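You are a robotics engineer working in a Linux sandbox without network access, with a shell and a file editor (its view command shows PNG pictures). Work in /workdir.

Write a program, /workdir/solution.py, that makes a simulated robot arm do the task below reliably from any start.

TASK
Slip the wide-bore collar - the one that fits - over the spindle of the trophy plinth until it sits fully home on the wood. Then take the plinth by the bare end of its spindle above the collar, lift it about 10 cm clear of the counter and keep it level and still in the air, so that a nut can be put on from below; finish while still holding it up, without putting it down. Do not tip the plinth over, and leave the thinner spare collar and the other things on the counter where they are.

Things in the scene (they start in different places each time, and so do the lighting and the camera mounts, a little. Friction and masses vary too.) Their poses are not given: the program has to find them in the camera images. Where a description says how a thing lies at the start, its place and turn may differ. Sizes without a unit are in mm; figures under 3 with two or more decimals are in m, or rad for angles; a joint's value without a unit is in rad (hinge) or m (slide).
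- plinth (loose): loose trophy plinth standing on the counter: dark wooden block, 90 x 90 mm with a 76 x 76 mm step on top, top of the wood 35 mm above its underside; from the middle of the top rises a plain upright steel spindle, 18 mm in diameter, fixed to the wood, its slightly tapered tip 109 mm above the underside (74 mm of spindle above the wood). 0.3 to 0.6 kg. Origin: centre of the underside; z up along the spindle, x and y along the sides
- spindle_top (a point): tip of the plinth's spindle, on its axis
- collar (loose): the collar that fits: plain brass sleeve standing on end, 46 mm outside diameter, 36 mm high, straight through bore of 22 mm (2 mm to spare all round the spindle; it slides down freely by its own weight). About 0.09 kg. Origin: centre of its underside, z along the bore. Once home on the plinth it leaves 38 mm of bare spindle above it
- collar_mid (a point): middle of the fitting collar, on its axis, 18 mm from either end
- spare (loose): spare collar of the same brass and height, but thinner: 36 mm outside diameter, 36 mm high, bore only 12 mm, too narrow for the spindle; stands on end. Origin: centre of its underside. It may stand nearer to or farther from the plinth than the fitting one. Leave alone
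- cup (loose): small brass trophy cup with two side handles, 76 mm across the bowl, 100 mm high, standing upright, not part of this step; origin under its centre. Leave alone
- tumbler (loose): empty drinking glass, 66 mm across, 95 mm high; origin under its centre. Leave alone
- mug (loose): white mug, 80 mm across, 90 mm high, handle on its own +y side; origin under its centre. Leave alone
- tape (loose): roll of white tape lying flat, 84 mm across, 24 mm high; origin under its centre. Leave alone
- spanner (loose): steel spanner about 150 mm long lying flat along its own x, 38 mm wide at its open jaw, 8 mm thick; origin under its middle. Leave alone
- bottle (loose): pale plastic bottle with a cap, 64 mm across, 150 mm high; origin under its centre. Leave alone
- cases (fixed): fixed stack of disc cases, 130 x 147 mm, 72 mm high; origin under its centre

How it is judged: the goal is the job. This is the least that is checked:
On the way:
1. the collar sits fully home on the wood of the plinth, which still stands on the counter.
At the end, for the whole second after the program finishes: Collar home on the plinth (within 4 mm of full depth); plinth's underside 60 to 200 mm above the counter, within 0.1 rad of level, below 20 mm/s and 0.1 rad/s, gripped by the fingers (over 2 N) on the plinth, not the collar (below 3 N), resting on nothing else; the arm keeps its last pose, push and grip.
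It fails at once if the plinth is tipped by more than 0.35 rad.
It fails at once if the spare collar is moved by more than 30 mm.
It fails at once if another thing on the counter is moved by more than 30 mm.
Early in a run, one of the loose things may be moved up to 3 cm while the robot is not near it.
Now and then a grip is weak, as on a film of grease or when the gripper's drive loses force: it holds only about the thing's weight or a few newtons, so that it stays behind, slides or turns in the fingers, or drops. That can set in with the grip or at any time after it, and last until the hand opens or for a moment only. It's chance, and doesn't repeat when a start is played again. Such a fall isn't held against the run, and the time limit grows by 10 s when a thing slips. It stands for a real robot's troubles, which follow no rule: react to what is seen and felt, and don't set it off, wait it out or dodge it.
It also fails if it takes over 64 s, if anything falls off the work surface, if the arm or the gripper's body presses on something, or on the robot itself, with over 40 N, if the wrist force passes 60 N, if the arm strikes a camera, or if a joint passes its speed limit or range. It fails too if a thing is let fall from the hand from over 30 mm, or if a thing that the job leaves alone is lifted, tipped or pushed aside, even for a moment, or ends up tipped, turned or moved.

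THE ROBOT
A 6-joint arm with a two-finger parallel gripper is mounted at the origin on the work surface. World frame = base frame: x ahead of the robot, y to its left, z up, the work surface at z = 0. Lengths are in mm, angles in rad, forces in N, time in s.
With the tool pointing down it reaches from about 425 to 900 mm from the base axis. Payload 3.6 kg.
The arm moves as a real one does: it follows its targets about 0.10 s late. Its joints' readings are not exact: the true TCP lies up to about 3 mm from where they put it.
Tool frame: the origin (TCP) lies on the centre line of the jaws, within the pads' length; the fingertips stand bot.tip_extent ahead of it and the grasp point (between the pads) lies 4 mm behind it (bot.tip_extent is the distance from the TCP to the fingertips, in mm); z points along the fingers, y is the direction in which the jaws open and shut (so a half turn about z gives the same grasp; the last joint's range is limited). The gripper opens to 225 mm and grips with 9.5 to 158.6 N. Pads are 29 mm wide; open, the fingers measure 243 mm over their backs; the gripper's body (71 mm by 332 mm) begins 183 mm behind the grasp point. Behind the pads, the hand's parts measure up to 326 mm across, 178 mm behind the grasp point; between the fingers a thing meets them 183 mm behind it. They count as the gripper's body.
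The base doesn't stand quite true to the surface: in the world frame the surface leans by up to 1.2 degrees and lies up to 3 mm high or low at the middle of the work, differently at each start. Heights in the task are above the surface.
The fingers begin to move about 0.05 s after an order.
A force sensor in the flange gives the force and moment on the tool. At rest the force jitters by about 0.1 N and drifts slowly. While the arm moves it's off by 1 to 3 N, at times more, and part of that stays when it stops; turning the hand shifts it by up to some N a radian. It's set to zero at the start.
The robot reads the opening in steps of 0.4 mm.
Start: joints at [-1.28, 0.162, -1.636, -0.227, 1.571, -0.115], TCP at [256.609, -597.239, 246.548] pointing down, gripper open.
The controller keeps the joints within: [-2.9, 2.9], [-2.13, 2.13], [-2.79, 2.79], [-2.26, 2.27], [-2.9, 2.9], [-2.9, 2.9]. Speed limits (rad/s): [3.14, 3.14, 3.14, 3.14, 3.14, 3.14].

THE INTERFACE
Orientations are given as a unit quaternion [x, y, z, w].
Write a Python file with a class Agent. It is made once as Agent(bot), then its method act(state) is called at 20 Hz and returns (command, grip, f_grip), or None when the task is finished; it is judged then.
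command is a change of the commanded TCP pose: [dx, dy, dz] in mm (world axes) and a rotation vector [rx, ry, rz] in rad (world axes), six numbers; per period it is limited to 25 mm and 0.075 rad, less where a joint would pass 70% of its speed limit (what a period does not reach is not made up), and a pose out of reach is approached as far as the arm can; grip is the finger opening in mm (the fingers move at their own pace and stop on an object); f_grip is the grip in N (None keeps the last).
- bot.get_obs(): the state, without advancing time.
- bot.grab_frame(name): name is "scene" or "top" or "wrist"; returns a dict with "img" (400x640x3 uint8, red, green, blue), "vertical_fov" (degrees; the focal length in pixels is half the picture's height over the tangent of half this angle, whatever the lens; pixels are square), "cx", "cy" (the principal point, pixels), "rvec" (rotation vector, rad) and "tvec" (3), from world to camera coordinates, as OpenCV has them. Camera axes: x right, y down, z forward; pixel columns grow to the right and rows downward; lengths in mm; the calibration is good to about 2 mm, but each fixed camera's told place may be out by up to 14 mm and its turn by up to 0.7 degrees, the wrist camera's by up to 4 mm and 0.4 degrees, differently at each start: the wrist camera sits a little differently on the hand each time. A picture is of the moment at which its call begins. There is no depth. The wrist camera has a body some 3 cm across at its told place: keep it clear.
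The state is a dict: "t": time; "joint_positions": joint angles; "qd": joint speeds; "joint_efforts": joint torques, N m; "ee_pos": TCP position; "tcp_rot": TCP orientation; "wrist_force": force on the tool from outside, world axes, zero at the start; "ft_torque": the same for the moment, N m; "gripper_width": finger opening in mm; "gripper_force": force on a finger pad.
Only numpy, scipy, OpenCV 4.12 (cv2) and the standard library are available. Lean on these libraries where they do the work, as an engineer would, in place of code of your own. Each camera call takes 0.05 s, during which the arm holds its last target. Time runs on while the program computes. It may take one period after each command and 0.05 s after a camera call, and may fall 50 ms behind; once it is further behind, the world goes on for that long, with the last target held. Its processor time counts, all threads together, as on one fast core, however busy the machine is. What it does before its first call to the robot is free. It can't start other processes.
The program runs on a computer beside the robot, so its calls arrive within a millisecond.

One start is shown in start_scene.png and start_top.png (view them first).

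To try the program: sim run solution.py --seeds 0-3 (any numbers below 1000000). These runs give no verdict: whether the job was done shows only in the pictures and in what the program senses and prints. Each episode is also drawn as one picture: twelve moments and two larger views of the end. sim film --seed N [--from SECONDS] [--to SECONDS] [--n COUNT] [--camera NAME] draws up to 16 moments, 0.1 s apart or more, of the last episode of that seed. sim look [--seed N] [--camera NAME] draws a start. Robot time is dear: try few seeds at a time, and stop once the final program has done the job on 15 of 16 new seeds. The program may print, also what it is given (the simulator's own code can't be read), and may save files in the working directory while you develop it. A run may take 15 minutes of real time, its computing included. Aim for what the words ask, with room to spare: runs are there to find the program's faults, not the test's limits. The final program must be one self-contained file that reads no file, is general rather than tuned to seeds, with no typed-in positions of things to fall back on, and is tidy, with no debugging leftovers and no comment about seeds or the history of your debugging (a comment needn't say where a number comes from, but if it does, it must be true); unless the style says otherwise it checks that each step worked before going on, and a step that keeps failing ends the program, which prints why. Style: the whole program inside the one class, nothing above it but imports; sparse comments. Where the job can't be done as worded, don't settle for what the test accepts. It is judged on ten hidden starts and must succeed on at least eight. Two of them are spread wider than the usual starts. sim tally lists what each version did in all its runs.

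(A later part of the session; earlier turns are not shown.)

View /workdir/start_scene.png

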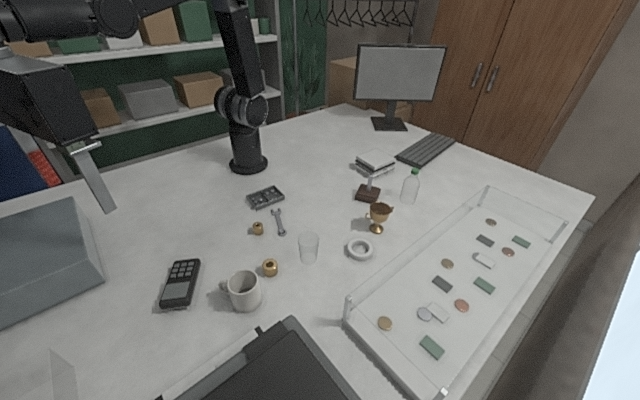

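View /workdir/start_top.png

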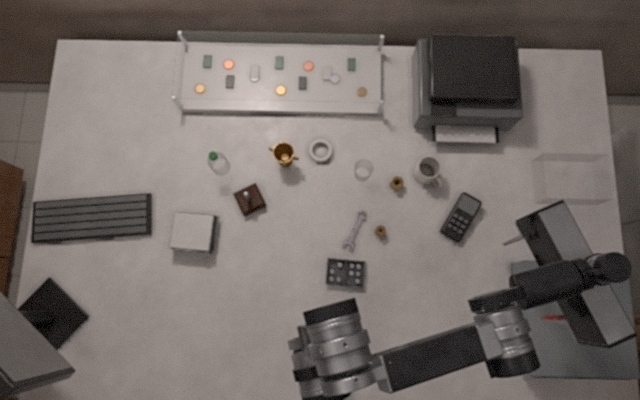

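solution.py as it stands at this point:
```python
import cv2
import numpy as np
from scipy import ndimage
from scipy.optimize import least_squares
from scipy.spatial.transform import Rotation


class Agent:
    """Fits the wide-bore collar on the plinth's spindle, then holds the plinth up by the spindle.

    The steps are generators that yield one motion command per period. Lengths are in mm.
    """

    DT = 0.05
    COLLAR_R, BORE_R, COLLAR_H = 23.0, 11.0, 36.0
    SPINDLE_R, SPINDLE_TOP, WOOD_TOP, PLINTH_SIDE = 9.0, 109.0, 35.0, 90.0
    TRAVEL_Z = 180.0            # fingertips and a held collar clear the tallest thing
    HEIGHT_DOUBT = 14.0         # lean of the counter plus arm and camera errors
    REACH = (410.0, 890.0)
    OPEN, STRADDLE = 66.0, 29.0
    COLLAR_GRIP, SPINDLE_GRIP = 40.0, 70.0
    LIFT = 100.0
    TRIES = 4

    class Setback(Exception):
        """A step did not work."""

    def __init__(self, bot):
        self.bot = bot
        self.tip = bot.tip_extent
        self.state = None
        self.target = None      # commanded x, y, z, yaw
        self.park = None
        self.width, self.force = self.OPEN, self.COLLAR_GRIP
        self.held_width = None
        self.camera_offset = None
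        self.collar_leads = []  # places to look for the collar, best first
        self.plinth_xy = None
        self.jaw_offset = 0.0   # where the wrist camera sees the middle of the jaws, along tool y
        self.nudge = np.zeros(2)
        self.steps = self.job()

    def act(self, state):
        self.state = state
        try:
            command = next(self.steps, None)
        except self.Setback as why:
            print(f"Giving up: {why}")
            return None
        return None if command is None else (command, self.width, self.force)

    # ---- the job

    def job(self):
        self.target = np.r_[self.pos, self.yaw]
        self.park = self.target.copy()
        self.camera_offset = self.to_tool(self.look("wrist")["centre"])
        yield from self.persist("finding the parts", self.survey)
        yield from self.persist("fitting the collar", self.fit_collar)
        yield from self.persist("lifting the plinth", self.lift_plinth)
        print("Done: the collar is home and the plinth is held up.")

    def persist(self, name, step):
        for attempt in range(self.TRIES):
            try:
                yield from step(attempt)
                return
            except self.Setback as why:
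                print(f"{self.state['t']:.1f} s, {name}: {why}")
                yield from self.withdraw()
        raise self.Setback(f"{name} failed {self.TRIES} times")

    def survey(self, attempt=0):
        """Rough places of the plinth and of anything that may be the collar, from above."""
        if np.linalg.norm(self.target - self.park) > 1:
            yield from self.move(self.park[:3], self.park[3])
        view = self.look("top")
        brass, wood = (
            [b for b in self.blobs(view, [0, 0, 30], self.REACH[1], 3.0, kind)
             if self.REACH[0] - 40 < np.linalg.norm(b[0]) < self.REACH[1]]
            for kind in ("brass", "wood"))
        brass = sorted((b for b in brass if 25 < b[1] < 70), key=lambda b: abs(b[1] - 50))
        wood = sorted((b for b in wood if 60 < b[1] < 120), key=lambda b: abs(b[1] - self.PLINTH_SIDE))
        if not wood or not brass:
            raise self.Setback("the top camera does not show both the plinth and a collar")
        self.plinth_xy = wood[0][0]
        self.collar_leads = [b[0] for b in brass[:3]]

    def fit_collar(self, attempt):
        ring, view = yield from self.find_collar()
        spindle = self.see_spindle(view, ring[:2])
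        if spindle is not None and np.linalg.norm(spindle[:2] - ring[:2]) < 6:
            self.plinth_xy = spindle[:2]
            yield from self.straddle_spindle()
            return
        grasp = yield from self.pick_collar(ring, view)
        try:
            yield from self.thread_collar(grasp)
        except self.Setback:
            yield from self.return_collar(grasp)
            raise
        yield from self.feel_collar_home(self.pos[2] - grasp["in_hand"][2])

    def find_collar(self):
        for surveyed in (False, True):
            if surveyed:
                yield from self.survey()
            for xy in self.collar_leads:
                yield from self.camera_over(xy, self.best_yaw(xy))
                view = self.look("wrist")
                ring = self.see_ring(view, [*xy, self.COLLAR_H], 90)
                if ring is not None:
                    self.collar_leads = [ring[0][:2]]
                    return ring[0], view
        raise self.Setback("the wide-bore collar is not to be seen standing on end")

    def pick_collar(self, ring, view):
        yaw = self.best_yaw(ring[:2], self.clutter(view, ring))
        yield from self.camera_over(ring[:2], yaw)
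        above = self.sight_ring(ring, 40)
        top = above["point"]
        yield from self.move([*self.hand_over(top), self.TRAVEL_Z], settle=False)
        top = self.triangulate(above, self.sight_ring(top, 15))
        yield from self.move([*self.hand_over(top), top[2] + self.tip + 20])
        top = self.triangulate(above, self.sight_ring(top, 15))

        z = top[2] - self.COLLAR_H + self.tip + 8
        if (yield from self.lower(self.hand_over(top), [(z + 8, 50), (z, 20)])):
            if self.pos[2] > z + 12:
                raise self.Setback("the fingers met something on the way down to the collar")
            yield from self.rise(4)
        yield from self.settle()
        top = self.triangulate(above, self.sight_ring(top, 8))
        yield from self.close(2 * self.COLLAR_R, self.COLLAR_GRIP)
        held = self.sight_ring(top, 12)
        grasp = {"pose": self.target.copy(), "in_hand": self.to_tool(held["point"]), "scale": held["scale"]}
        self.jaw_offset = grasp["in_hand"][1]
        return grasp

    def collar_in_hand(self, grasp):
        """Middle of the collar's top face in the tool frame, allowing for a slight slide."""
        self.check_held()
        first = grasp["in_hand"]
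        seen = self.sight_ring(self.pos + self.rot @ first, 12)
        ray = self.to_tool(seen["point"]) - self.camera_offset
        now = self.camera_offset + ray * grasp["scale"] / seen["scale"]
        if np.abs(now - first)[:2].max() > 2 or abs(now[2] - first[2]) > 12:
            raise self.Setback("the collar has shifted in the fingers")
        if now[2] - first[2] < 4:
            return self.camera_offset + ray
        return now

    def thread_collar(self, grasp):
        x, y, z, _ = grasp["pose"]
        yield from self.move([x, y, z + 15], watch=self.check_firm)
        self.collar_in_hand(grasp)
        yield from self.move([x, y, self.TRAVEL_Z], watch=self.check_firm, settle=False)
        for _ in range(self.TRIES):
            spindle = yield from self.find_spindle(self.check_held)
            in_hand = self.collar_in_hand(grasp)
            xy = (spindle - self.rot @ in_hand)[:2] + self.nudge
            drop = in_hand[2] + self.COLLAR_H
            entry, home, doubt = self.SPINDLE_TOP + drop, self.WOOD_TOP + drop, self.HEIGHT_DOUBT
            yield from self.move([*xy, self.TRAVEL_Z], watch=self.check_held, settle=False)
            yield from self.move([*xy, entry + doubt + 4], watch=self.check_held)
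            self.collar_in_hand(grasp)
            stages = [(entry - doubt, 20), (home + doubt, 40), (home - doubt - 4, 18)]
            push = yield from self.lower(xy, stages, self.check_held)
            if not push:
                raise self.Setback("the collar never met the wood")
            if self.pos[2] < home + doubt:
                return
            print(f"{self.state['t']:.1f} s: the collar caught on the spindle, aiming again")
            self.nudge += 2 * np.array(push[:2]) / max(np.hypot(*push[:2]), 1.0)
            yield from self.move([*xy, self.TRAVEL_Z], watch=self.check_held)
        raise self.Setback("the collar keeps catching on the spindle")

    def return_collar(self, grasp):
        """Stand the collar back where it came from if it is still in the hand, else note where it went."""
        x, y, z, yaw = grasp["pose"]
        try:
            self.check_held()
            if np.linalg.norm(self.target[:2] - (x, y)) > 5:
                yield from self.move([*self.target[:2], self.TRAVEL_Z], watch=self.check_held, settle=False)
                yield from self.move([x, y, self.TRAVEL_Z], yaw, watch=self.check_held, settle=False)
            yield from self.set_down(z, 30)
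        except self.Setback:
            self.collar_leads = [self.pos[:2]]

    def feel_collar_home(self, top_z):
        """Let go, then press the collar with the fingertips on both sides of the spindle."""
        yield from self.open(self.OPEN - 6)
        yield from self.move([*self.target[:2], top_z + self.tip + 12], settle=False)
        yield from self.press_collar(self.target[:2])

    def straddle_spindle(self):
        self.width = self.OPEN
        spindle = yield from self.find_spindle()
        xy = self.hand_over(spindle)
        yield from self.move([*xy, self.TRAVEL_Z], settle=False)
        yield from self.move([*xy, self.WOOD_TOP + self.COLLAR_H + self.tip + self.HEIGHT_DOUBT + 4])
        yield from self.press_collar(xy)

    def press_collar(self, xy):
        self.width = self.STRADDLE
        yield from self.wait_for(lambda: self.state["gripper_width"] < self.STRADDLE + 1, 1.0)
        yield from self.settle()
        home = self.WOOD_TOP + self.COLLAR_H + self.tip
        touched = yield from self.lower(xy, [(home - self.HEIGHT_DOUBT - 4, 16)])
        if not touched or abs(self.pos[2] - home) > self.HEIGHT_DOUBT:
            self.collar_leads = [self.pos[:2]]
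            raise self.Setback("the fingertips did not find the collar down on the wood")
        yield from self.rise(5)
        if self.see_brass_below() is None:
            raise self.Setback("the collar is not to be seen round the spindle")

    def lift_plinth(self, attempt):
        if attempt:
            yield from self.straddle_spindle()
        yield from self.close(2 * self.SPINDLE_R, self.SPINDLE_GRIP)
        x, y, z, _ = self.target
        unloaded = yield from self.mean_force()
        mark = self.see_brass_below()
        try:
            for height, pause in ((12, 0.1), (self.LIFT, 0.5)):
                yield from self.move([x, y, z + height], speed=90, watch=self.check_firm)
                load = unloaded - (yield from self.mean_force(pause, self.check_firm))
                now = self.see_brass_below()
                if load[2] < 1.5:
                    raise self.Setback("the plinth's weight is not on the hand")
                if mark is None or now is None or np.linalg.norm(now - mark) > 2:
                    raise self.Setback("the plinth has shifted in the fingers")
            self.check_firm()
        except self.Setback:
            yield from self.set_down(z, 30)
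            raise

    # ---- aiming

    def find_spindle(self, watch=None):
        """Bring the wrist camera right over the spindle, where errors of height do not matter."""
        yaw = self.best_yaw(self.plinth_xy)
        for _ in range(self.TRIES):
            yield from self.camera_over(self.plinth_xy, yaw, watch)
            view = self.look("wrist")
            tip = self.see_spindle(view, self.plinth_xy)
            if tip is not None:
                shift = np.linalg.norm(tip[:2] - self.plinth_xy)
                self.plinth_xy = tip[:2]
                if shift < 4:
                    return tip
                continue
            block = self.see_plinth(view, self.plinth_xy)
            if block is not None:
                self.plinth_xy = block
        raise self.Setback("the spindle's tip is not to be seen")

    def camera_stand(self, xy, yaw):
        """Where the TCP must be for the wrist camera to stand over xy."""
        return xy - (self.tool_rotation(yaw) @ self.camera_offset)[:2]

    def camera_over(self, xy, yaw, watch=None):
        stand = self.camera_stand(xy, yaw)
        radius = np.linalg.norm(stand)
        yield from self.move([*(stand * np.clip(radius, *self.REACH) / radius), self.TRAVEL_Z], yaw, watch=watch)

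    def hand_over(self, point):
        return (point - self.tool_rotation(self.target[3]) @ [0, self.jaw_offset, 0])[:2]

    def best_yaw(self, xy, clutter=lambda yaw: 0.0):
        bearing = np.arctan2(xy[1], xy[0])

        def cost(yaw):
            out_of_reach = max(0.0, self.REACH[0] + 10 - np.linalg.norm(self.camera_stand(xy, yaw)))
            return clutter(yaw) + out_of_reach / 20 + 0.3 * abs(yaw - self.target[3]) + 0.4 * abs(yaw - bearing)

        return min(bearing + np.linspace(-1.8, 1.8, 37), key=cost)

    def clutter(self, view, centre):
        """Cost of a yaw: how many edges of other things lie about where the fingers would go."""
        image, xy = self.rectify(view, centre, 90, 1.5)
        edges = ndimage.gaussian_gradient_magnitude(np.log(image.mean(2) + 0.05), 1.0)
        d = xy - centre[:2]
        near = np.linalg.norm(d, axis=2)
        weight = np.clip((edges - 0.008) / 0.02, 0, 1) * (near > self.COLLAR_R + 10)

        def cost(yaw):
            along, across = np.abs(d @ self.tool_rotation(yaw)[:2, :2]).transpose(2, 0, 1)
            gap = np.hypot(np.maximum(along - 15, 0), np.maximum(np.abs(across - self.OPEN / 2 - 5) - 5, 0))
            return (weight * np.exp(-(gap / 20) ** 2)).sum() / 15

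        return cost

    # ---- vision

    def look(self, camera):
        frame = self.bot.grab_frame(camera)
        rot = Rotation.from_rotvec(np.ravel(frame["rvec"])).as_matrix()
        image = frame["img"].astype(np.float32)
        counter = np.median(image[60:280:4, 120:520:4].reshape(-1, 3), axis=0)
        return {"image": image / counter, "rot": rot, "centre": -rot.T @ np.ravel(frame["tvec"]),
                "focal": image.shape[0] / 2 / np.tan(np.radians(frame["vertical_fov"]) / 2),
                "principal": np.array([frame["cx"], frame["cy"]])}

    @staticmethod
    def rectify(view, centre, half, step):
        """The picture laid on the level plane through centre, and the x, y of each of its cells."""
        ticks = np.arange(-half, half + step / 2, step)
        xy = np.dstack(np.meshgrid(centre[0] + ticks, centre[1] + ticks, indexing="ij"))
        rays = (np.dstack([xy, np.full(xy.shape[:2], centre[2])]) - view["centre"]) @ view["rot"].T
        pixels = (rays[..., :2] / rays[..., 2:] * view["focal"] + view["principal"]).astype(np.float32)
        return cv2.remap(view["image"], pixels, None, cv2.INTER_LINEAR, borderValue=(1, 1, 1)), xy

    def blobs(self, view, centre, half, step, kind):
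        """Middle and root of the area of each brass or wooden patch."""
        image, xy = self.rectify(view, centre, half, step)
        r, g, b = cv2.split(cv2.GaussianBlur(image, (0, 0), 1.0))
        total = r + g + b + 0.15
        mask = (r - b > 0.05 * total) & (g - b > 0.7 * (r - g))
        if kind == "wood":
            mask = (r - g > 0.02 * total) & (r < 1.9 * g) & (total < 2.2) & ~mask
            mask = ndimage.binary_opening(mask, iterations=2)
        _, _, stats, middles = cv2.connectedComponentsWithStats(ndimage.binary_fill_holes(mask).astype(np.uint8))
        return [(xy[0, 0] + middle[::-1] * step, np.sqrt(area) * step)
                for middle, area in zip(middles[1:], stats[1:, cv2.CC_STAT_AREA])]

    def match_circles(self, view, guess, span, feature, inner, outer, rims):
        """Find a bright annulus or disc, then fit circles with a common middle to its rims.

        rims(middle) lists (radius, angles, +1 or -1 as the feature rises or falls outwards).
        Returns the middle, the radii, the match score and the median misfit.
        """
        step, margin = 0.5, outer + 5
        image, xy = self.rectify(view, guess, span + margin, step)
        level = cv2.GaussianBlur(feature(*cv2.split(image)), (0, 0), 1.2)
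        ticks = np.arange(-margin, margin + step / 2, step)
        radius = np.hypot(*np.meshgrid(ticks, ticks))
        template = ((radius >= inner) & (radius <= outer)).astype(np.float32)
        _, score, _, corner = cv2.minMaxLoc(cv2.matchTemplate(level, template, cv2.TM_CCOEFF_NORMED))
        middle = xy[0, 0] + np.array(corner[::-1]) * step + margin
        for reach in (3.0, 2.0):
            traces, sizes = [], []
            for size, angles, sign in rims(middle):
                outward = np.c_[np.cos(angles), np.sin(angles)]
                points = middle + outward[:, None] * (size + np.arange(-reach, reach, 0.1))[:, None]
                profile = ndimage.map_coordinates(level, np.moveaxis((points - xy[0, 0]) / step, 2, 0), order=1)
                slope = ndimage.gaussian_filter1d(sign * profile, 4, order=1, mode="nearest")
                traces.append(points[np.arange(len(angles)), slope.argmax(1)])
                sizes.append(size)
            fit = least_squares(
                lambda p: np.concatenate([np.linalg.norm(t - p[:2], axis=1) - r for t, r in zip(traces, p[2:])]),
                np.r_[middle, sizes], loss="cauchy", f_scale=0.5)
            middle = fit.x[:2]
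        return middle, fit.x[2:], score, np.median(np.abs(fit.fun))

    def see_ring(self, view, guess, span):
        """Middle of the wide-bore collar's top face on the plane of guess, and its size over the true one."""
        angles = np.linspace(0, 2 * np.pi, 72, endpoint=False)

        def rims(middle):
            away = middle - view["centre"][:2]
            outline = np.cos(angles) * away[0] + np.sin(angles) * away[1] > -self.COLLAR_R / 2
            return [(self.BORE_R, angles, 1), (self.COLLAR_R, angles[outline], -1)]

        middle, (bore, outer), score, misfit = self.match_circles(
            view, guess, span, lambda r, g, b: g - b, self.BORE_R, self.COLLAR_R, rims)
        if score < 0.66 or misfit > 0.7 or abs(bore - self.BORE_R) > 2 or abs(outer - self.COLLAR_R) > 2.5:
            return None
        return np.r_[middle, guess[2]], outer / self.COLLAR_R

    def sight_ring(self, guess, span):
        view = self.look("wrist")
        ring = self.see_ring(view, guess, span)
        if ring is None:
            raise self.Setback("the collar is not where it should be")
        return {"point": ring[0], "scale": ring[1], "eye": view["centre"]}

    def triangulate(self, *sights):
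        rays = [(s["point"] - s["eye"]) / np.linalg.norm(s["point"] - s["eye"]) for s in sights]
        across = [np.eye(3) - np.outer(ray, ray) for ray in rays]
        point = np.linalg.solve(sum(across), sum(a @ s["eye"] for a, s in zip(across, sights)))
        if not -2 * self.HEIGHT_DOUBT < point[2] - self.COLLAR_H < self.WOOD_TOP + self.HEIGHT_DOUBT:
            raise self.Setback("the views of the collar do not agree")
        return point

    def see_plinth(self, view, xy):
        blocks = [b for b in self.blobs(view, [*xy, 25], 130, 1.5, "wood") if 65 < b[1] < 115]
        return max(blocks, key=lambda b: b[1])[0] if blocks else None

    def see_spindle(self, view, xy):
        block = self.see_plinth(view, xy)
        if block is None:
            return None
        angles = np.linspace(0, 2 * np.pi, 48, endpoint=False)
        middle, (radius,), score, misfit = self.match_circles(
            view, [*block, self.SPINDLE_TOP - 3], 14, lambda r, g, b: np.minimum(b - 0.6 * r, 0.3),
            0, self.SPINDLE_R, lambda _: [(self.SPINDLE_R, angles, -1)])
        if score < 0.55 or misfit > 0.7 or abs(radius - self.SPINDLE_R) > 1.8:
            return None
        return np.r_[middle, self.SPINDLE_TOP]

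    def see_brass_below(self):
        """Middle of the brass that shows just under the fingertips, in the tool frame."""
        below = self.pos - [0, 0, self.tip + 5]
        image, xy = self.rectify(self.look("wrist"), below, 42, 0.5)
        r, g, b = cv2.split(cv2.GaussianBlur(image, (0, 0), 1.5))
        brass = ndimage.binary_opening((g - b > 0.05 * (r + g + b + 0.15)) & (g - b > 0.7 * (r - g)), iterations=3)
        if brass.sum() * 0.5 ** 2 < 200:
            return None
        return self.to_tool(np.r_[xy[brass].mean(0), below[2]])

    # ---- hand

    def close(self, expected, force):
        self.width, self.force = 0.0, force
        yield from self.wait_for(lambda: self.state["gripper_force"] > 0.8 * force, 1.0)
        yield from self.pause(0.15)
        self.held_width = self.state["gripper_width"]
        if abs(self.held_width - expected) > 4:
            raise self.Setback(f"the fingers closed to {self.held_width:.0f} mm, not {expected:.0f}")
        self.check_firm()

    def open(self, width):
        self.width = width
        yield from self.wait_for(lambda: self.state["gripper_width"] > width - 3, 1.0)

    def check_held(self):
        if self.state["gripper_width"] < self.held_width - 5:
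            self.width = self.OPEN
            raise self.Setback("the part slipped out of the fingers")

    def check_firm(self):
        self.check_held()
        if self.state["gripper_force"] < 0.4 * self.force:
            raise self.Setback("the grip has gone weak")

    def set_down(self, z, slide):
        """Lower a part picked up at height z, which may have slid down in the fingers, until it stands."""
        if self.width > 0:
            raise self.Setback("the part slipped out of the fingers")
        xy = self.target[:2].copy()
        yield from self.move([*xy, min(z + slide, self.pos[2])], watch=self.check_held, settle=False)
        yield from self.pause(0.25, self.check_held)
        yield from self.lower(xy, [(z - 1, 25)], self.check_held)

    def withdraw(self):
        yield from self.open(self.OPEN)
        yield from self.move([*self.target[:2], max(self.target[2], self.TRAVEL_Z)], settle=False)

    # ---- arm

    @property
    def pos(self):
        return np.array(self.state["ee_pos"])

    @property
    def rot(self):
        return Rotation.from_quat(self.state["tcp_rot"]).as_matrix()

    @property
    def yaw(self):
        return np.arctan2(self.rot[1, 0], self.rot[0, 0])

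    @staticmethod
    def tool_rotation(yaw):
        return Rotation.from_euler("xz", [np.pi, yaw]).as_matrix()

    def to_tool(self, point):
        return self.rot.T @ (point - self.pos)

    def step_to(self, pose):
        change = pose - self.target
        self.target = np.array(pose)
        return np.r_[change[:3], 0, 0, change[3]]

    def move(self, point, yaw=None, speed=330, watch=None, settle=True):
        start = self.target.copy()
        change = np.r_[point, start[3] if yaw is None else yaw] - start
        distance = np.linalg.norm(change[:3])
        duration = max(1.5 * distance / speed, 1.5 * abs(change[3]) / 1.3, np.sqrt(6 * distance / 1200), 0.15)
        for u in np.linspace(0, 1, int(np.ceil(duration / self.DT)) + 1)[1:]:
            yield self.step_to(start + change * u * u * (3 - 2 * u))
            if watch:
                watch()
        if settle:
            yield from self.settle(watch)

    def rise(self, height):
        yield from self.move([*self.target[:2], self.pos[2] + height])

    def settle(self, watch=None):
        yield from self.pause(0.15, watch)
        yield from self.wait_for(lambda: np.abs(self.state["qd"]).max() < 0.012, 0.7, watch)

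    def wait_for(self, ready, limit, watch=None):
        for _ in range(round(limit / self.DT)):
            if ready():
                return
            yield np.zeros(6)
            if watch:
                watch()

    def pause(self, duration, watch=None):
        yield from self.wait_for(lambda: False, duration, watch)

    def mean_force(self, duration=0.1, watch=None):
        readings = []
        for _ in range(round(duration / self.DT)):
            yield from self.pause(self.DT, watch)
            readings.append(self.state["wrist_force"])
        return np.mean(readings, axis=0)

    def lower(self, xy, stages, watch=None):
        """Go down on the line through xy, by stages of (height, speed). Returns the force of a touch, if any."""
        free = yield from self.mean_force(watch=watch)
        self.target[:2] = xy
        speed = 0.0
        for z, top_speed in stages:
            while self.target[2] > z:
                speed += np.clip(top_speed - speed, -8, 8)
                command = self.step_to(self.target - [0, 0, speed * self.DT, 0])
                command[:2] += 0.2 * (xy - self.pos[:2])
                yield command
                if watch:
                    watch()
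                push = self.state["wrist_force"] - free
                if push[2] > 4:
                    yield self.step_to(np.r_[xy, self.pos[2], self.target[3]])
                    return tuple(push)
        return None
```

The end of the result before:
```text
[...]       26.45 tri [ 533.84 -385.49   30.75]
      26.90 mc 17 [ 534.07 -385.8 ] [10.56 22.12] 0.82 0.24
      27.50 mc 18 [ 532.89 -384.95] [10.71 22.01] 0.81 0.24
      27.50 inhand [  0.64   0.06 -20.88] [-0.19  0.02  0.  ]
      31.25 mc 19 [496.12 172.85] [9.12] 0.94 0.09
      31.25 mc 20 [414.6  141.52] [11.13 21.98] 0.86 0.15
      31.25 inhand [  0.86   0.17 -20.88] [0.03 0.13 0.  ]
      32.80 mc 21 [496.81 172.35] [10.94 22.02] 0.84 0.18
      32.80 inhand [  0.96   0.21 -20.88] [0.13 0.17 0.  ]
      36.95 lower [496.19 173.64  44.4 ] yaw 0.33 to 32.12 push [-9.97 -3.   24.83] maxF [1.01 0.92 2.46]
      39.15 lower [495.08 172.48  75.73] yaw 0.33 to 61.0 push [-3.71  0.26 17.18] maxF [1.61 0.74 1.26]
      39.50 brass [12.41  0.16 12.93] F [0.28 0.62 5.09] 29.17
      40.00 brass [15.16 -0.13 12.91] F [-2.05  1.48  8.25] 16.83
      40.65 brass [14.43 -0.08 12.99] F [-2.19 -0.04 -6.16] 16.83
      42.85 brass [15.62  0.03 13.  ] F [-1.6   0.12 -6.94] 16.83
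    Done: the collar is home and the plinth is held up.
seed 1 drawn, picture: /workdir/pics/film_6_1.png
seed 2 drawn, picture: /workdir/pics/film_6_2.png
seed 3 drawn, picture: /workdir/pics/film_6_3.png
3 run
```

```bash
cd /workdir; python3 -c "
import cv2,numpy as np,pickle
L,T=pickle.load(open('d/r_48923.pk','rb'))
for s,t in T:
  if 35<s['t']<35.8 or 37.3<s['t']<40.5:print(round(s['t'],2),s['ee_pos'].round(1),t[:3].round(1),s['wrist_force'].round(1),round(s['gripper_width'],1),round(s['gripper_force'],1),np.abs(s['qd']).max().round(3))
I=[]
for f,ks in(('48923',(7,8,10,19,20,21,22,23)),('48928',(11,12,14,15,16,17,18,19))):
  L,T=pickle.load(open('d/r_%s.pk'%f,'rb'))
  for k in ks:
    k=min(k,len(L)-1);I.append(cv2.putText(cv2.resize(np.clip(L[k][2]['image'][175:275,272:372,::-1].astype('f4')*160,0,255).astype('u1'),None,fx=3.5,fy=3.5,interpolation=cv2.INTER_CUBIC),'%.1f'%L[k][1]['t'],(5,20),0,.7,(0,255,255)))
cv2.imwrite('m.png',np.vstack([np.hstack(I[k:k+4]) for k in (0,4,8,12)]))
"
```

View /workdir/m.png

View /workdir/pics/film_6_3.png

```text
35.02 [466.7  80.5  54.2] [466.6  81.   51.1] [ 0.4  1.3 -0.5] 44.5 40.0 0.081
35.08 [466.7  80.4  53.3] [466.6  81.   50.2] [ 0.8  0.8 -0.5] 44.5 40.0 0.082
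35.12 [466.7  80.3  52.4] [466.6  81.   49.3] [ 0.6  1.3 -0.9] 44.5 40.0 0.082
35.17 [466.7  80.3  51.5] [466.6  81.   48.4] [ 0.6  1.6 -0.7] 44.5 40.0 0.083
35.23 [466.8  80.3  50.7] [466.6  81.   50.7] [-6.   0.9 16.5] 44.5 40.0 0.103
35.27 [467.8  80.3  50.7] [466.6  81.   50.7] [-0.9 -0.1 11. ] 44.5 40.0 0.038
35.33 [467.8  80.3  50.7] [466.6  81.   50.7] [-0.6  0.4  7.3] 44.5 40.0 0.0
35.38 [467.8  80.3  50.7] [466.6  81.   50.7] [1.3 0.4 2. ] 47.5 0.0 0.004
35.42 [467.7  80.3  50.6] [466.6  81.   50.7] [ 1.4 -0.1  2. ] 52.7 0.0 0.013
35.48 [467.2  80.3  50.3] [466.6  81.   52. ] [-0.2  0.7  0.1] 57.6 0.0 0.031
35.52 [466.5  80.3  49.9] [466.6  81.   55.6] [0.2 1.  1.1] 59.1 0.0 0.043
35.58 [465.2  80.3  49.4] [466.6  81.   60.8] [ 1.7  0.5 -0.6] 59.8 0.0 0.14
35.62 [462.7  80.2  49.8] [466.6  81.   66.9] [-0.7  1.5 -3.7] 59.8 0.0 0.303
35.67 [461.3  80.2  52.6] [466.6  81.   73.4] [-0.4  1.2 -2.9] 59.8 0.0 0.412
35.73 [461.3  80.2  57.6] [466.6  81.   79.5] [-0.1  0.6 -2.1] 59.8 0.0 0.489
35.77 [461.7  80.2  63.7] [466.6  81.   84.7] [0.9 0.2 0.2] 59.8 0.0 0.532
37.33 [464.7  81.6  80.5] [466.6  81.   77.2] [0.3 0.8 0.7] 29.2 0.0 0.075
37.38 [464.8  81.6  79.6] [466.6  81.   76.4] [-0.3  1.4  0.5] 29.2 0.0 0.074
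37.42 [465.1  81.6  78.6] [466.6  81.   75.6] [-0.1  1.1  0.4] 29.2 0.0 0.073
37.48 [465.7  81.6  78. ] [466.6  81.   78. ] [-3.   1.7 13.5] 29.2 6.8 0.097
37.52 [466.8  81.7  78. ] [466.6  81.   78.8] [-2.   1.  15.2] 29.2 7.5 0.033
37.58 [466.8  81.6  78. ] [466.6  81.   80.5] [-2.8  0.4 14.4] 29.2 6.7 0.003
37.62 [466.8  81.6  78. ] [466.6  81.   82.2] [-1.1 -0.2 17.1] 29.2 7.7 0.022
37.67 [466.1  81.6  78. ] [466.6  81.   83. ] [ 3.   0.4 14.8] 29.2 7.0 0.108
37.73 [464.8  81.6  78.1] [466.6  81.   83. ] [1.4 0.4 9.1] 29.2 4.6 0.144
37.77 [463.6  81.6  78.2] [466.6  81.   83. ] [2.7 0.5 4.9] 29.2 2.3 0.093
37.83 [462.9  81.6  78.3] [466.6  81.   83. ] [2.4 0.8 5.1] 29.2 2.3 0.035
37.88 [462.7  81.6  78.3] [466.6  81.   83. ] [2.1 0.6 5.4] 29.2 2.4 0.011
37.98 [462.7  81.6  78.3] [466.6  81.   83. ] [2.5 0.6 5.5] 29.2 2.5 0.002
38.02 [462.7  81.6  78.3] [466.6  81.   83. ] [1.9 1.6 4.8] 26.2 2.0 0.005
38.08 [462.5  81.6  78.2] [466.6  81.   83. ] [0.5 3.8 6.2] 20.6 4.7 0.068
38.12 [462.3  81.5  78.4] [466.6  81.   83. ] [ 1.4 -2.5  1.1] 16.8 70.1 0.026
38.17 [462.2  81.5  78.6] [466.6  81.   83. ] [ 1.   0.4 -3.3] 16.8 69.9 0.037
38.23 [462.1  81.5  78.9] [466.6  81.   83. ] [-0.1  0.6 -5.4] 16.8 69.9 0.031
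38.27 [462.4  81.5  79.5] [466.6  81.   83. ] [-0.6 -1.8 -5.5] 16.8 70.0 0.021
38.33 [463.   81.5  80.3] [466.6  81.   83. ] [ 0.   0.5 -5.1] 16.8 70.0 0.021
38.38 [463.7  81.5  81.1] [466.6  81.   84.3] [ 0.2  0.6 -5. ] 16.8 70.0 0.018
38.48 [464.6  81.5  82.3] [466.6  81.   87.2] [ 0.2  0.5 -6.1] 16.8 70.0 0.027
38.52 [464.7  81.5  83.1] [466.6  81.   90.8] [ 0.4  0.8 -7.1] 16.8 70.0 0.106
38.58 [464.7  81.6  84.9] [466.6  81.   93.8] [ 0.   0.7 -7.1] 16.8 70.0 0.208
38.62 [464.9  81.6  87.9] [466.6  81.   95. ] [ 0.6  0.6 -6.4] 16.8 70.0 0.256
38.67 [465.3  81.6  91.3] [466.6  81.   95. ] [-0.4  0.6 -4.3] 16.8 70.0 0.225
38.73 [465.8  81.6  94. ] [466.6  81.   95. ] [-0.2  0.6 -3.3] 16.8 70.0 0.133
38.77 [466.1  81.6  95.4] [466.6  81.   95. ] [ 0.5  1.  -3.9] 16.8 70.0 0.056
38.83 [466.   81.6  95.8] [466.6  81.   95. ] [ 0.2  0.9 -4.8] 16.8 70.0 0.021
38.88 [465.8  81.6  95.7] [466.6  81.   95. ] [ 0.2  0.7 -5.2] 16.8 70.0 0.01
38.92 [465.7  81.6  95.6] [466.6  81.   95. ] [ 0.1  0.8 -5.4] 16.8 70.0 0.003
38.98 [465.7  81.6  95.6] [466.6  81.   95.2] [ 0.3  0.7 -5.3] 16.8 70.0 0.001
39.08 [465.7  81.6  95.6] [466.6  81.   95.5] [ 0.   0.7 -5.2] 16.8 70.0 0.001
39.12 [465.7  81.6  95.6] [466.6  81.   95.6] [ 0.3  1.  -5.3] 16.8 70.0 0.001
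39.17 [465.5  81.6  95.5] [466.6  81.   95.6] [-0.5  0.4 -5.1] 16.8 70.0 0.026
39.23 [465.4  81.6  95.7] [466.6  81.   95.6] [-0.1  0.8 -5.4] 16.8 70.0 0.013
39.27 [465.5  81.6  95.9] [466.6  81.   95.6] [-0.1  0.7 -5.4] 16.8 70.0 0.005
39.33 [465.6  81.6  96. ] [466.6  81.   95.6] [ 0.2  0.3 -5.4] 16.8 70.0 0.003
39.38 [465.6  81.6  96.1] [466.6  81.   95.6] [ 0.1  0.3 -5.1] 16.8 70.0 0.002
39.42 [465.6  81.6  96.1] [466.6  81.   95.6] [ 0.1  0.3 -5.3] 16.8 70.0 0.001
39.48 [465.6  81.6  96.1] [466.6  81.   95.6] [-0.2  0.2 -5.2] 16.8 70.0 0.002
39.52 [465.6  81.6  96.1] [466.6  81.   95.2] [-0.1  0.2 -5.2] 16.8 70.0 0.001
39.58 [465.6  81.6  96.1] [466.6  81.   94.4] [-0.   0.2 -5.4] 16.8 70.0 0.001
39.62 [465.6  81.6  96.1] [466.6  81.   93.2] [ 0.1  0.2 -5.5] 16.8 70.0 0.001
39.67 [465.6  81.6  96.1] [466.6  81.   92. ] [ 0.1  0.4 -5.4] 16.8 70.0 0.001
39.73 [465.7  81.6  96.2] [466.6  81.   90.7] [-2.6  0.2 -6.7] 16.8 70.0 0.039
39.77 [467.2  81.6  96.5] [466.6  81.   89.5] [-0.1  0.7 -4.8] 16.8 70.0 0.124
39.83 [469.1  81.6  96.6] [466.6  81.   88.2] [-0.1  1.  -4.9] 16.8 70.0 0.131
39.88 [470.3  81.6  96.1] [466.6  81.   87. ] [ 2.   0.7 -3.2] 16.8 70.0 0.132
39.92 [470.   81.6  94.4] [466.6  81.   85.7] [ 0.7  0.6 -3.8] 16.8 70.0 0.112
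39.98 [468.6  81.5  92.2] [466.6  81.   84.5] [ 0.5  0.5 -5. ] 16.8 70.0 0.109
40.02 [467.2  81.2  90. ] [466.6  81.   83.2] [-0.5  0.4 -4.7] 16.8 70.0 0.112
40.08 [466.  81.  88.] [466.6  81.   82. ] [-0.6  0.5 -4.8] 16.8 70.0 0.113
40.12 [465.3  80.8  86.2] [466.6  81.   82. ] [-0.2  0.3 -5. ] 16.8 70.0 0.115
40.17 [464.9  80.6  84.5] [466.6  81.   82. ] [ 0.4  0.  -5.9] 16.8 70.0 0.092
40.23 [464.8  80.5  83.6] [466.6  81.   82. ] [ 0.3 -0.4 -0.7] 19.8 0.0 0.054
40.27 [465.1  80.4  83.6] [466.6  81.   82. ] [0.3 0.  0.4] 25.1 0.0 0.023
40.33 [465.2  80.3  83.5] [466.6  81.   82. ] [0.8 0.2 0.5] 31.4 0.0 0.006
40.38 [465.   80.2  83.3] [466.6  81.   82. ] [0.8 0.4 0.4] 38.1 0.0 0.006
40.42 [464.9  80.2  83.2] [466.6  81.   82. ] [0.8 0.  0.2] 44.9 0.0 0.005
40.48 [464.7  80.2  83. ] [466.6  81.   82. ] [0.4 0.1 0.2] 51.6 0.0 0.006
```

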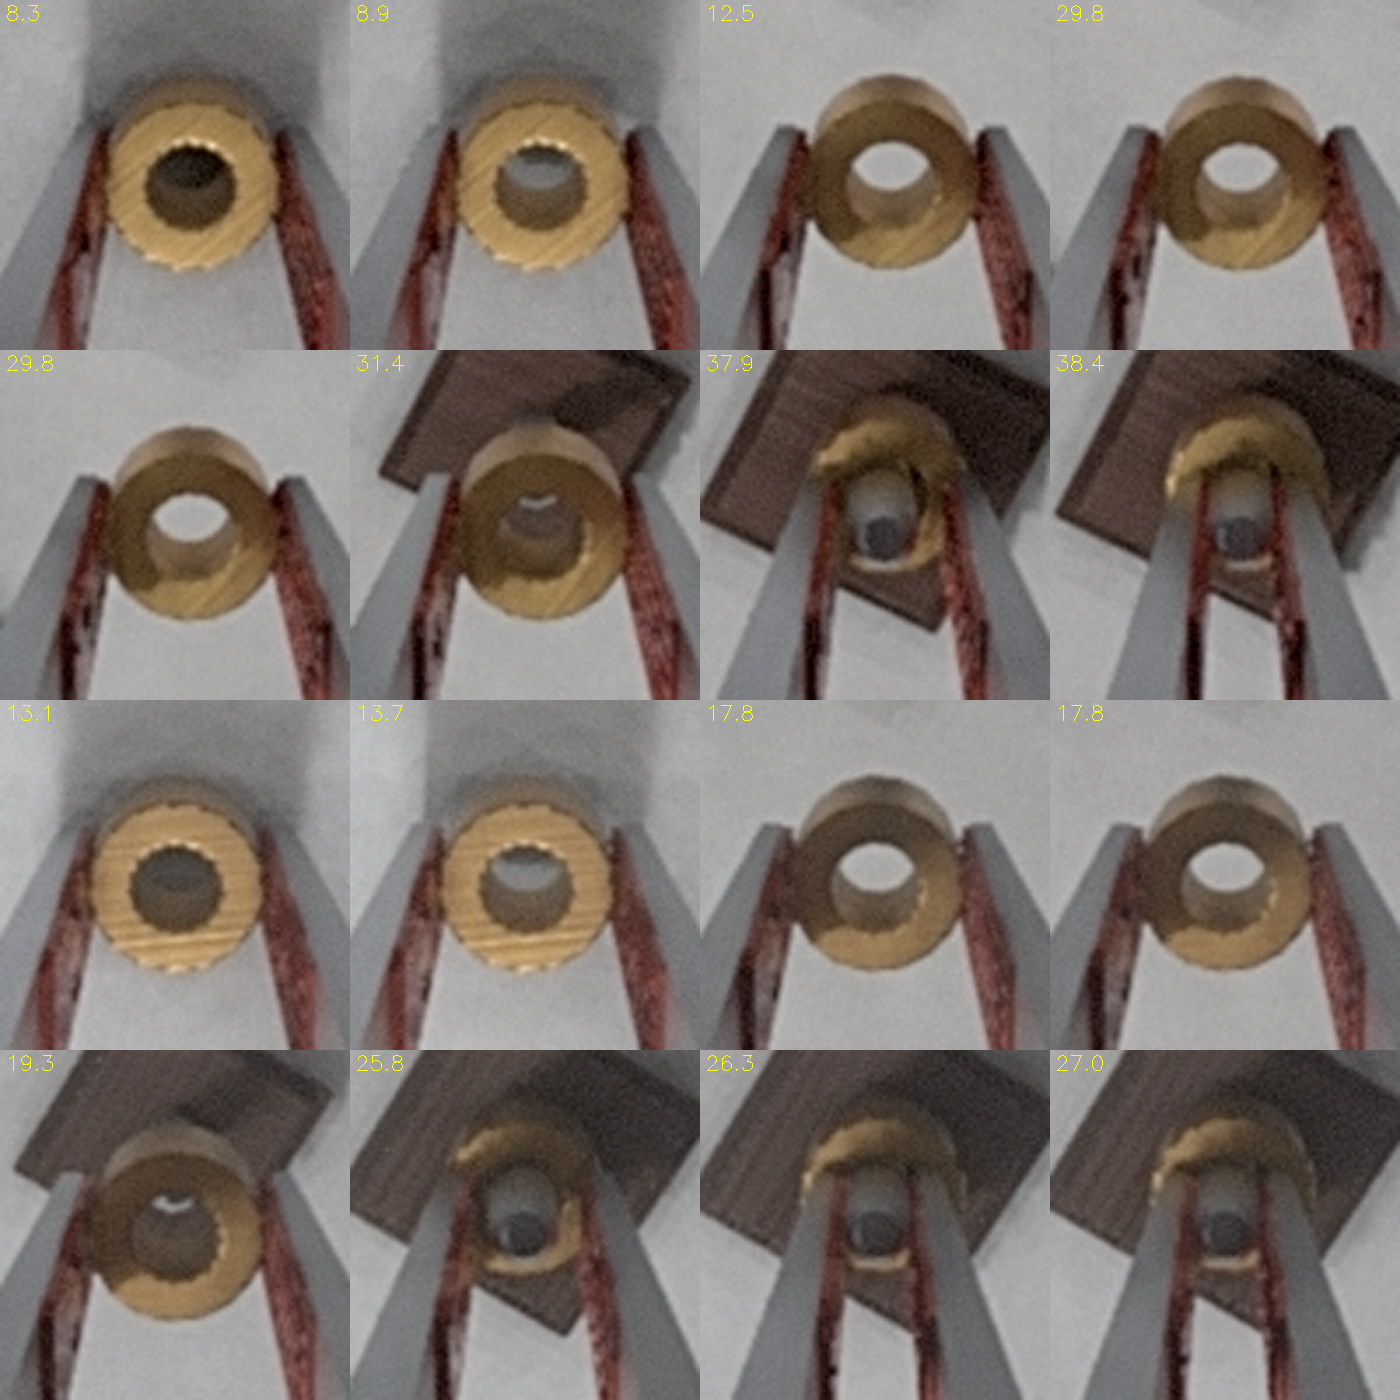

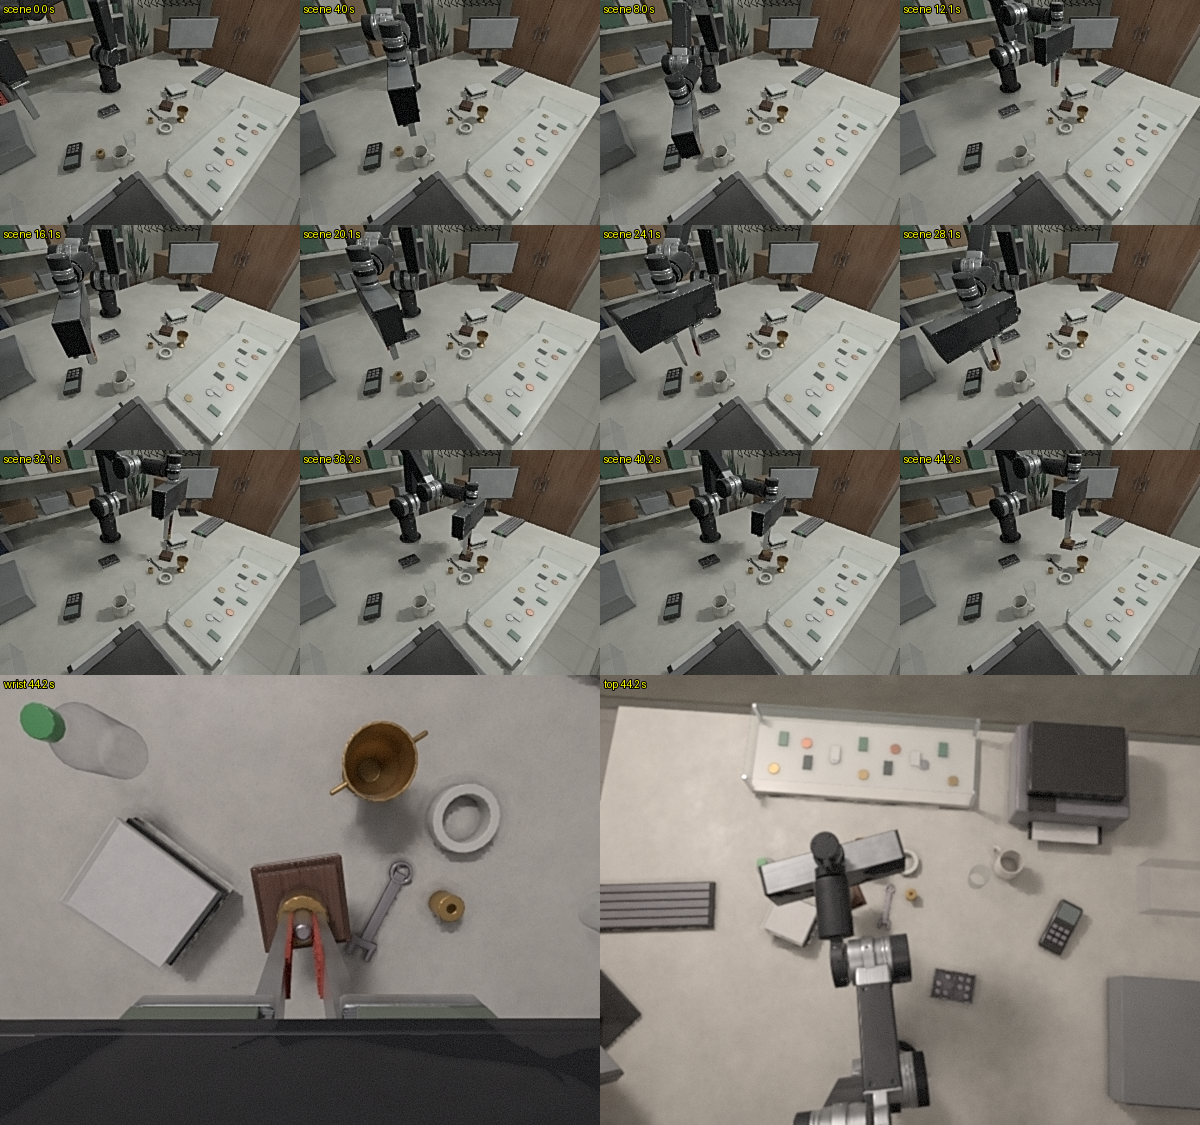

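```bash
cd /workdir; python3 - <<'E'
s=open('solution.py').read()
a=s.index("    def match_circles"); b=s.index("    def sight_ring")
s=s[:a]+'''    def match_circles(self, view, guess, span, feature, inner, outer, rims):
        """Find an annulus or disc by a colour feature, then fit circles with a common middle to its edges.

        rims(middle) lists the radius and the usable angles of each edge.
        Returns the middle, the radii, the match score and the median misfit.
        """
        step, margin = 0.5, outer + 5
        image, xy = self.rectify(view, guess, span + margin, step)
        image = cv2.GaussianBlur(image, (0, 0), 1.0)
        ticks = np.arange(-margin, margin + step / 2, step)
        radius = np.hypot(*np.meshgrid(ticks, ticks))
        template = ((radius >= inner) & (radius <= outer)).astype(np.float32)
        _, score, _, corner = cv2.minMaxLoc(
            cv2.matchTemplate(feature(*cv2.split(image)), template, cv2.TM_CCOEFF_NORMED))
        middle = xy[0, 0] + np.array(corner[::-1]) * step + margin
        colour = image - 0.6 * image.mean(2, keepdims=True)
        for reach in (3.5, 2.5):
            traces, sizes = [], []
            for size, angles in rims(middle):
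                outward = np.c_[np.cos(angles), np.sin(angles)]
                points = middle + outward[:, None] * (size + np.arange(-reach, reach, 0.1))[:, None]
                cells = np.moveaxis((points - xy[0, 0]) / step, 2, 0)
                profiles = np.array([ndimage.map_coordinates(c, cells, order=1) for c in cv2.split(colour)])
                slope = np.linalg.norm(ndimage.gaussian_filter1d(profiles, 4, order=1, mode="nearest"), axis=0)
                traces.append(points[np.arange(len(angles)), slope.argmax(1)])
                sizes.append(size)
            fit = least_squares(
                lambda p: np.concatenate([np.linalg.norm(t - p[:2], axis=1) - r for t, r in zip(traces, p[2:])]),
                np.r_[middle, sizes], loss="cauchy", f_scale=0.5)
            middle = fit.x[:2]
        return middle, fit.x[2:], score, np.median(np.abs(fit.fun))

    @staticmethod
    def brassiness(r, g, b):
        return np.clip((g - b - 0.4 * np.abs(r - g)) / (r + g + b + 0.15), 0, 0.06)

    def see_ring(self, view, guess, span):
        """Middle of the wide-bore collar's top face on the plane of guess, and its size over the true one."""
        angles = np.linspace(0, 2 * np.pi, 72, endpoint=False)

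        def rims(middle):
            away = middle - view["centre"][:2]
            outline = np.cos(angles) * away[0] + np.sin(angles) * away[1] > -self.COLLAR_R / 2
            return [(self.BORE_R, angles), (self.COLLAR_R, angles[outline])]

        middle, (bore, outer), score, misfit = self.match_circles(
            view, guess, span, self.brassiness, self.BORE_R, self.COLLAR_R, rims)
        if score < 0.66 or misfit > 0.7 or abs(bore - self.BORE_R) > 2 or abs(outer - self.COLLAR_R) > 2.5:
            return None
        return np.r_[middle, guess[2]], outer / self.COLLAR_R

'''+s[b:]
s=s.replace("[(self.SPINDLE_R, angles, -1)]","[(self.SPINDLE_R, angles)]")
open('solution.py','w').write(s)
E
cat > t4.py <<'E'
import pickle,numpy as np,time,solution,glob
class B: tip_extent=8
class A(solution.Agent):
    def match_circles(s,*a):
        r=super().match_circles(*a); s.r=r; return r
a=A(B())
for f,inh,tab,sp in(('48923',[7,8,11,17,18,20,21],[2,3,4,5,6,12,13,14,15,16],[9,10,19,25,26,30,34]),('48928',[11,12,15,16],[6,7,8,9,10],[13,14]),('48937',[7,8,11,17,18,20,21],[2,3,4,5,6,12,13,14],[9,10,19])):
  L,T=pickle.load(open('d/r_%s.pk'%f,'rb'));print(f)
  def V(k):
    v=dict(L[k][2]);v['image']=v['image'].astype('f4');a.state=L[k][1];return v
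  pr=lambda k,p:print(k,p.round(2),a.r[1].round(2),round(a.r[2],2),round(a.r[3],2))
  for k in inh:
    v=V(k);g=a.pos+a.rot@[0,0,-19.3];a.see_ring(v,g,12);pr(k,a.to_tool(np.r_[a.r[0],g[2]]))
  c=V(tab[0])['centre']
  for k in tab:
    v=V(k);a.see_ring(v,[*c[:2],32],60);pr(k,a.r[0])
  for k in sp:
    v=V(k);a.see_spindle(v,v['centre'][:2]);pr(k,a.r[0])
    if k>22: a.see_ring(v,[*a.r[0],71],20);pr('  ring',a.r[0])
  if f=='48928':
    for k in (2,6): a.see_ring(V(k),[467,-160,36],30);pr('spare',a.r[0])
  else:
    a.see_ring(V(9),[542,-30,36] if f=='48937' else [425,-185,36],30);pr('spare',a.r[0])
  e=np.array([[s['t'],*(s['ee_pos']-t[:3])[:2],s['ee_pos'][2]] for s,t in T if s['gripper_force']>30 and 50<s['ee_pos'][2]<150 and t[2]<s['ee_pos'][2] and s['gripper_width']>40 and (t[1]>0)])
  print(e[::6].round(2))
E
python3 t4.py
```

```text
48923
7 [  0.12   1.23 -19.3 ] [11.45 21.77] 0.76 0.15
8 [  0.16   1.2  -19.3 ] [11.66 21.87] 0.83 0.16
11 [  0.65   1.39 -19.3 ] [11.52 22.25] 0.85 0.16
17 [ -0.29   1.32 -19.3 ] [11.4  21.65] 0.76 0.09
18 [ -0.34   1.35 -19.3 ] [11.61 21.76] 0.82 0.13
20 [  0.09   1.4  -19.3 ] [11.48 22.17] 0.84 0.16
21 [ -0.05   1.22 -19.3 ] [11.22 21.99] 0.81 0.21
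2 [ 649.18 -289.53] [10.19 23.05] 1.0 0.94
3 [ 589.76 -252.45] [10.55 22.32] 0.74 0.26
4 [ 591.04 -253.11] [10.92 22.46] 0.76 0.15
5 [ 591.41 -253.32] [11.15 22.38] 0.76 0.16
6 [ 591.53 -253.42] [11.31 21.44] 0.75 0.11
12 [ 586.14 -257.35] [10.41 22.08] 0.74 0.29
13 [ 654.93 -285.46] [10.45 23.53] 1.0 0.93
14 [ 590.14 -252.72] [11.01 22.56] 0.78 0.18
15 [ 650.42 -298.18] [11.22 22.48] 1.0 1.06
16 [ 590.65 -253.02] [11.32 21.46] 0.76 0.12
9 [466.78  78.97] [9.54] 0.92 0.43
10 [466.03  79.64] [9.09] 0.95 0.11
19 [466.07  79.84] [9.07] 0.95 0.08
25 [464.35  74.9 ] [8.63] 0.95 0.15
  ring [463.9   74.17] [ 9.42 22.42] 0.85 0.27
26 [464.44  74.93] [8.64] 0.95 0.06
  ring [463.71  74.16] [ 9.58 22.41] 0.85 0.39
30 [462.76  73.75] [9.03] 0.95 0.25
  ring [463.62  74.81] [ 9.37 22.02] 0.85 0.45
34 [462.55  72.16] [8.75] 0.94 0.16
  ring [463.67  72.81] [ 9.43 22.42] 0.84 0.38
spare [ 399.39 -175.24] [11.16 21.89] 0.51 0.62
[[ 3.1080e+01  3.6600e+00  1.7000e-01  1.4993e+02]
 [ 3.1380e+01  1.0800e+00  1.4000e-01  1.4560e+02]
 [ 3.1720e+01  2.0000e-01  1.3000e-01  1.4352e+02]
 [ 3.2020e+01 -2.0000e-01  1.2000e-01  1.3724e+02]
 [ 3.2330e+01 -1.0000e-02 -1.7000e-01  1.3123e+02]
 [ 3.2620e+01  3.0000e-02 -1.8000e-01  1.2523e+02]
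 [ 3.2920e+01  4.0000e-02 -1.8000e-01  1.1924e+02]
 [ 3.3220e+01  5.0000e-02 -1.7000e-01  1.1323e+02]
 [ 3.3520e+01  6.0000e-02 -1.6000e-01  1.0288e+02]
 [ 3.3830e+01 -9.0000e-02  2.0000e-02  9.0790e+01]
 [ 3.4120e+01 -1.3000e-01  4.8000e-01  7.8760e+01]
 [ 3.4420e+01 -6.0000e-02  4.8000e-01  6.6790e+01]
 [ 3.4720e+01 -4.0000e-02  4.8000e-01  5.9550e+01]
 [ 3.5020e+01  1.7000e-01 -4.8000e-01  5.4240e+01]]
48928
11 [ -0.41  -2.52 -19.3 ] [11.76 21.86] 0.88 0.15
12 [ -0.44  -2.44 -19.3 ] [11.93 21.98] 0.88 0.19
15 [ -0.05  -2.49 -19.3 ] [11.58 22.24] 0.76 0.28
16 [ -0.39  -2.64 -19.3 ] [11.3  21.88] 0.8 0.21
6 [ 653.03 -206.59] [11.54 22.88] 1.0 0.77
7 [ 584.99 -239.19] [11.41 22.46] 0.9 0.31
8 [ 585.32 -238.56] [11.53 22.62] 0.88 0.17
9 [ 585.09 -238.97] [11.65 22.56] 0.89 0.15
10 [ 650.92 -215.94] [11.22 22.86] 0.98 0.8
13 [473.34 237.89] [9.18] 0.91 0.17
14 [473.63 237.88] [9.05] 0.95 0.06
spare [ 472.84 -161.98] [11.5  21.46] 0.37 0.48
spare [ 473.06 -161.59] [11.67 21.47] 0.4 0.55
[[ 1.9120e+01  2.9900e+00  1.1000e+00  1.4924e+02]
 [ 1.9470e+01  8.6000e-01  8.5000e-01  1.4502e+02]
 [ 1.9770e+01 -3.2000e-01  4.8000e-01  1.4100e+02]
 [ 2.0070e+01 -3.6000e-01  4.7000e-01  1.3486e+02]
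 [ 2.0370e+01  1.4000e-01 -2.6000e-01  1.2886e+02]
 [ 2.0670e+01  4.5000e-01 -9.7000e-01  1.2286e+02]
 [ 2.0970e+01  4.9000e-01 -9.4000e-01  1.1689e+02]
 [ 2.1270e+01 -1.7000e-01  4.8000e-01  1.1023e+02]
 [ 2.1570e+01 -4.7000e-01  8.0000e-01  9.8390e+01]
 [ 2.1870e+01 -4.0000e-01  8.3000e-01  8.6420e+01]
 [ 2.2170e+01  2.1000e-01 -3.8000e-01  7.4440e+01]
 [ 2.2470e+01  2.9000e-01 -7.9000e-01  6.3080e+01]
 [ 2.2770e+01  4.0000e-01 -7.5000e-01  5.7380e+01]
 [ 2.3070e+01  5.0000e-02  7.0000e-02  5.2030e+01]]
48937
7 [  0.68   0.31 -19.3 ] [11.38 21.93] 0.76 0.12
8 [  0.71   0.27 -19.3 ] [11.62 22.05] 0.82 0.2
11 [  1.17   0.03 -19.31] [11.46 22.11] 0.83 0.38
17 [  0.22  -0.18 -19.3 ] [11.3  22.19] 0.69 0.26
18 [  0.27  -0.07 -19.3 ] [11.25 22.22] 0.7 0.42
20 [ -0.13  -0.08 -19.3 ] [11.27 22.13] 0.8 0.38
21 [  0.48   0.08 -19.3 ] [11.74 22.61] 0.77 0.34
2 [ 554.57 -383.02] [10.92 21.95] 0.77 0.34
3 [ 536.65 -381.2 ] [10.97 21.99] 0.81 0.32
4 [ 537.88 -381.85] [10.97 22.43] 0.76 0.18
5 [ 537.3  -382.23] [11.21 22.51] 0.77 0.12
6 [ 537.01 -382.35] [11.31 22.37] 0.75 0.14
12 [ 533.7  -383.07] [10.8 22. ] 0.77 0.29
13 [ 534.27 -385.18] [10.73 22.31] 0.75 0.31
14 [ 533.77 -384.32] [10.92 22.21] 0.74 0.21
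9 [495.96 172.63] [8.91] 0.93 0.12
10 [494.6  172.69] [8.] 0.92 0.52
19 [496.1  172.79] [9.09] 0.94 0.1
spare [534.39 -11.47] [12.25 22.09] 0.52 0.5
[]
```

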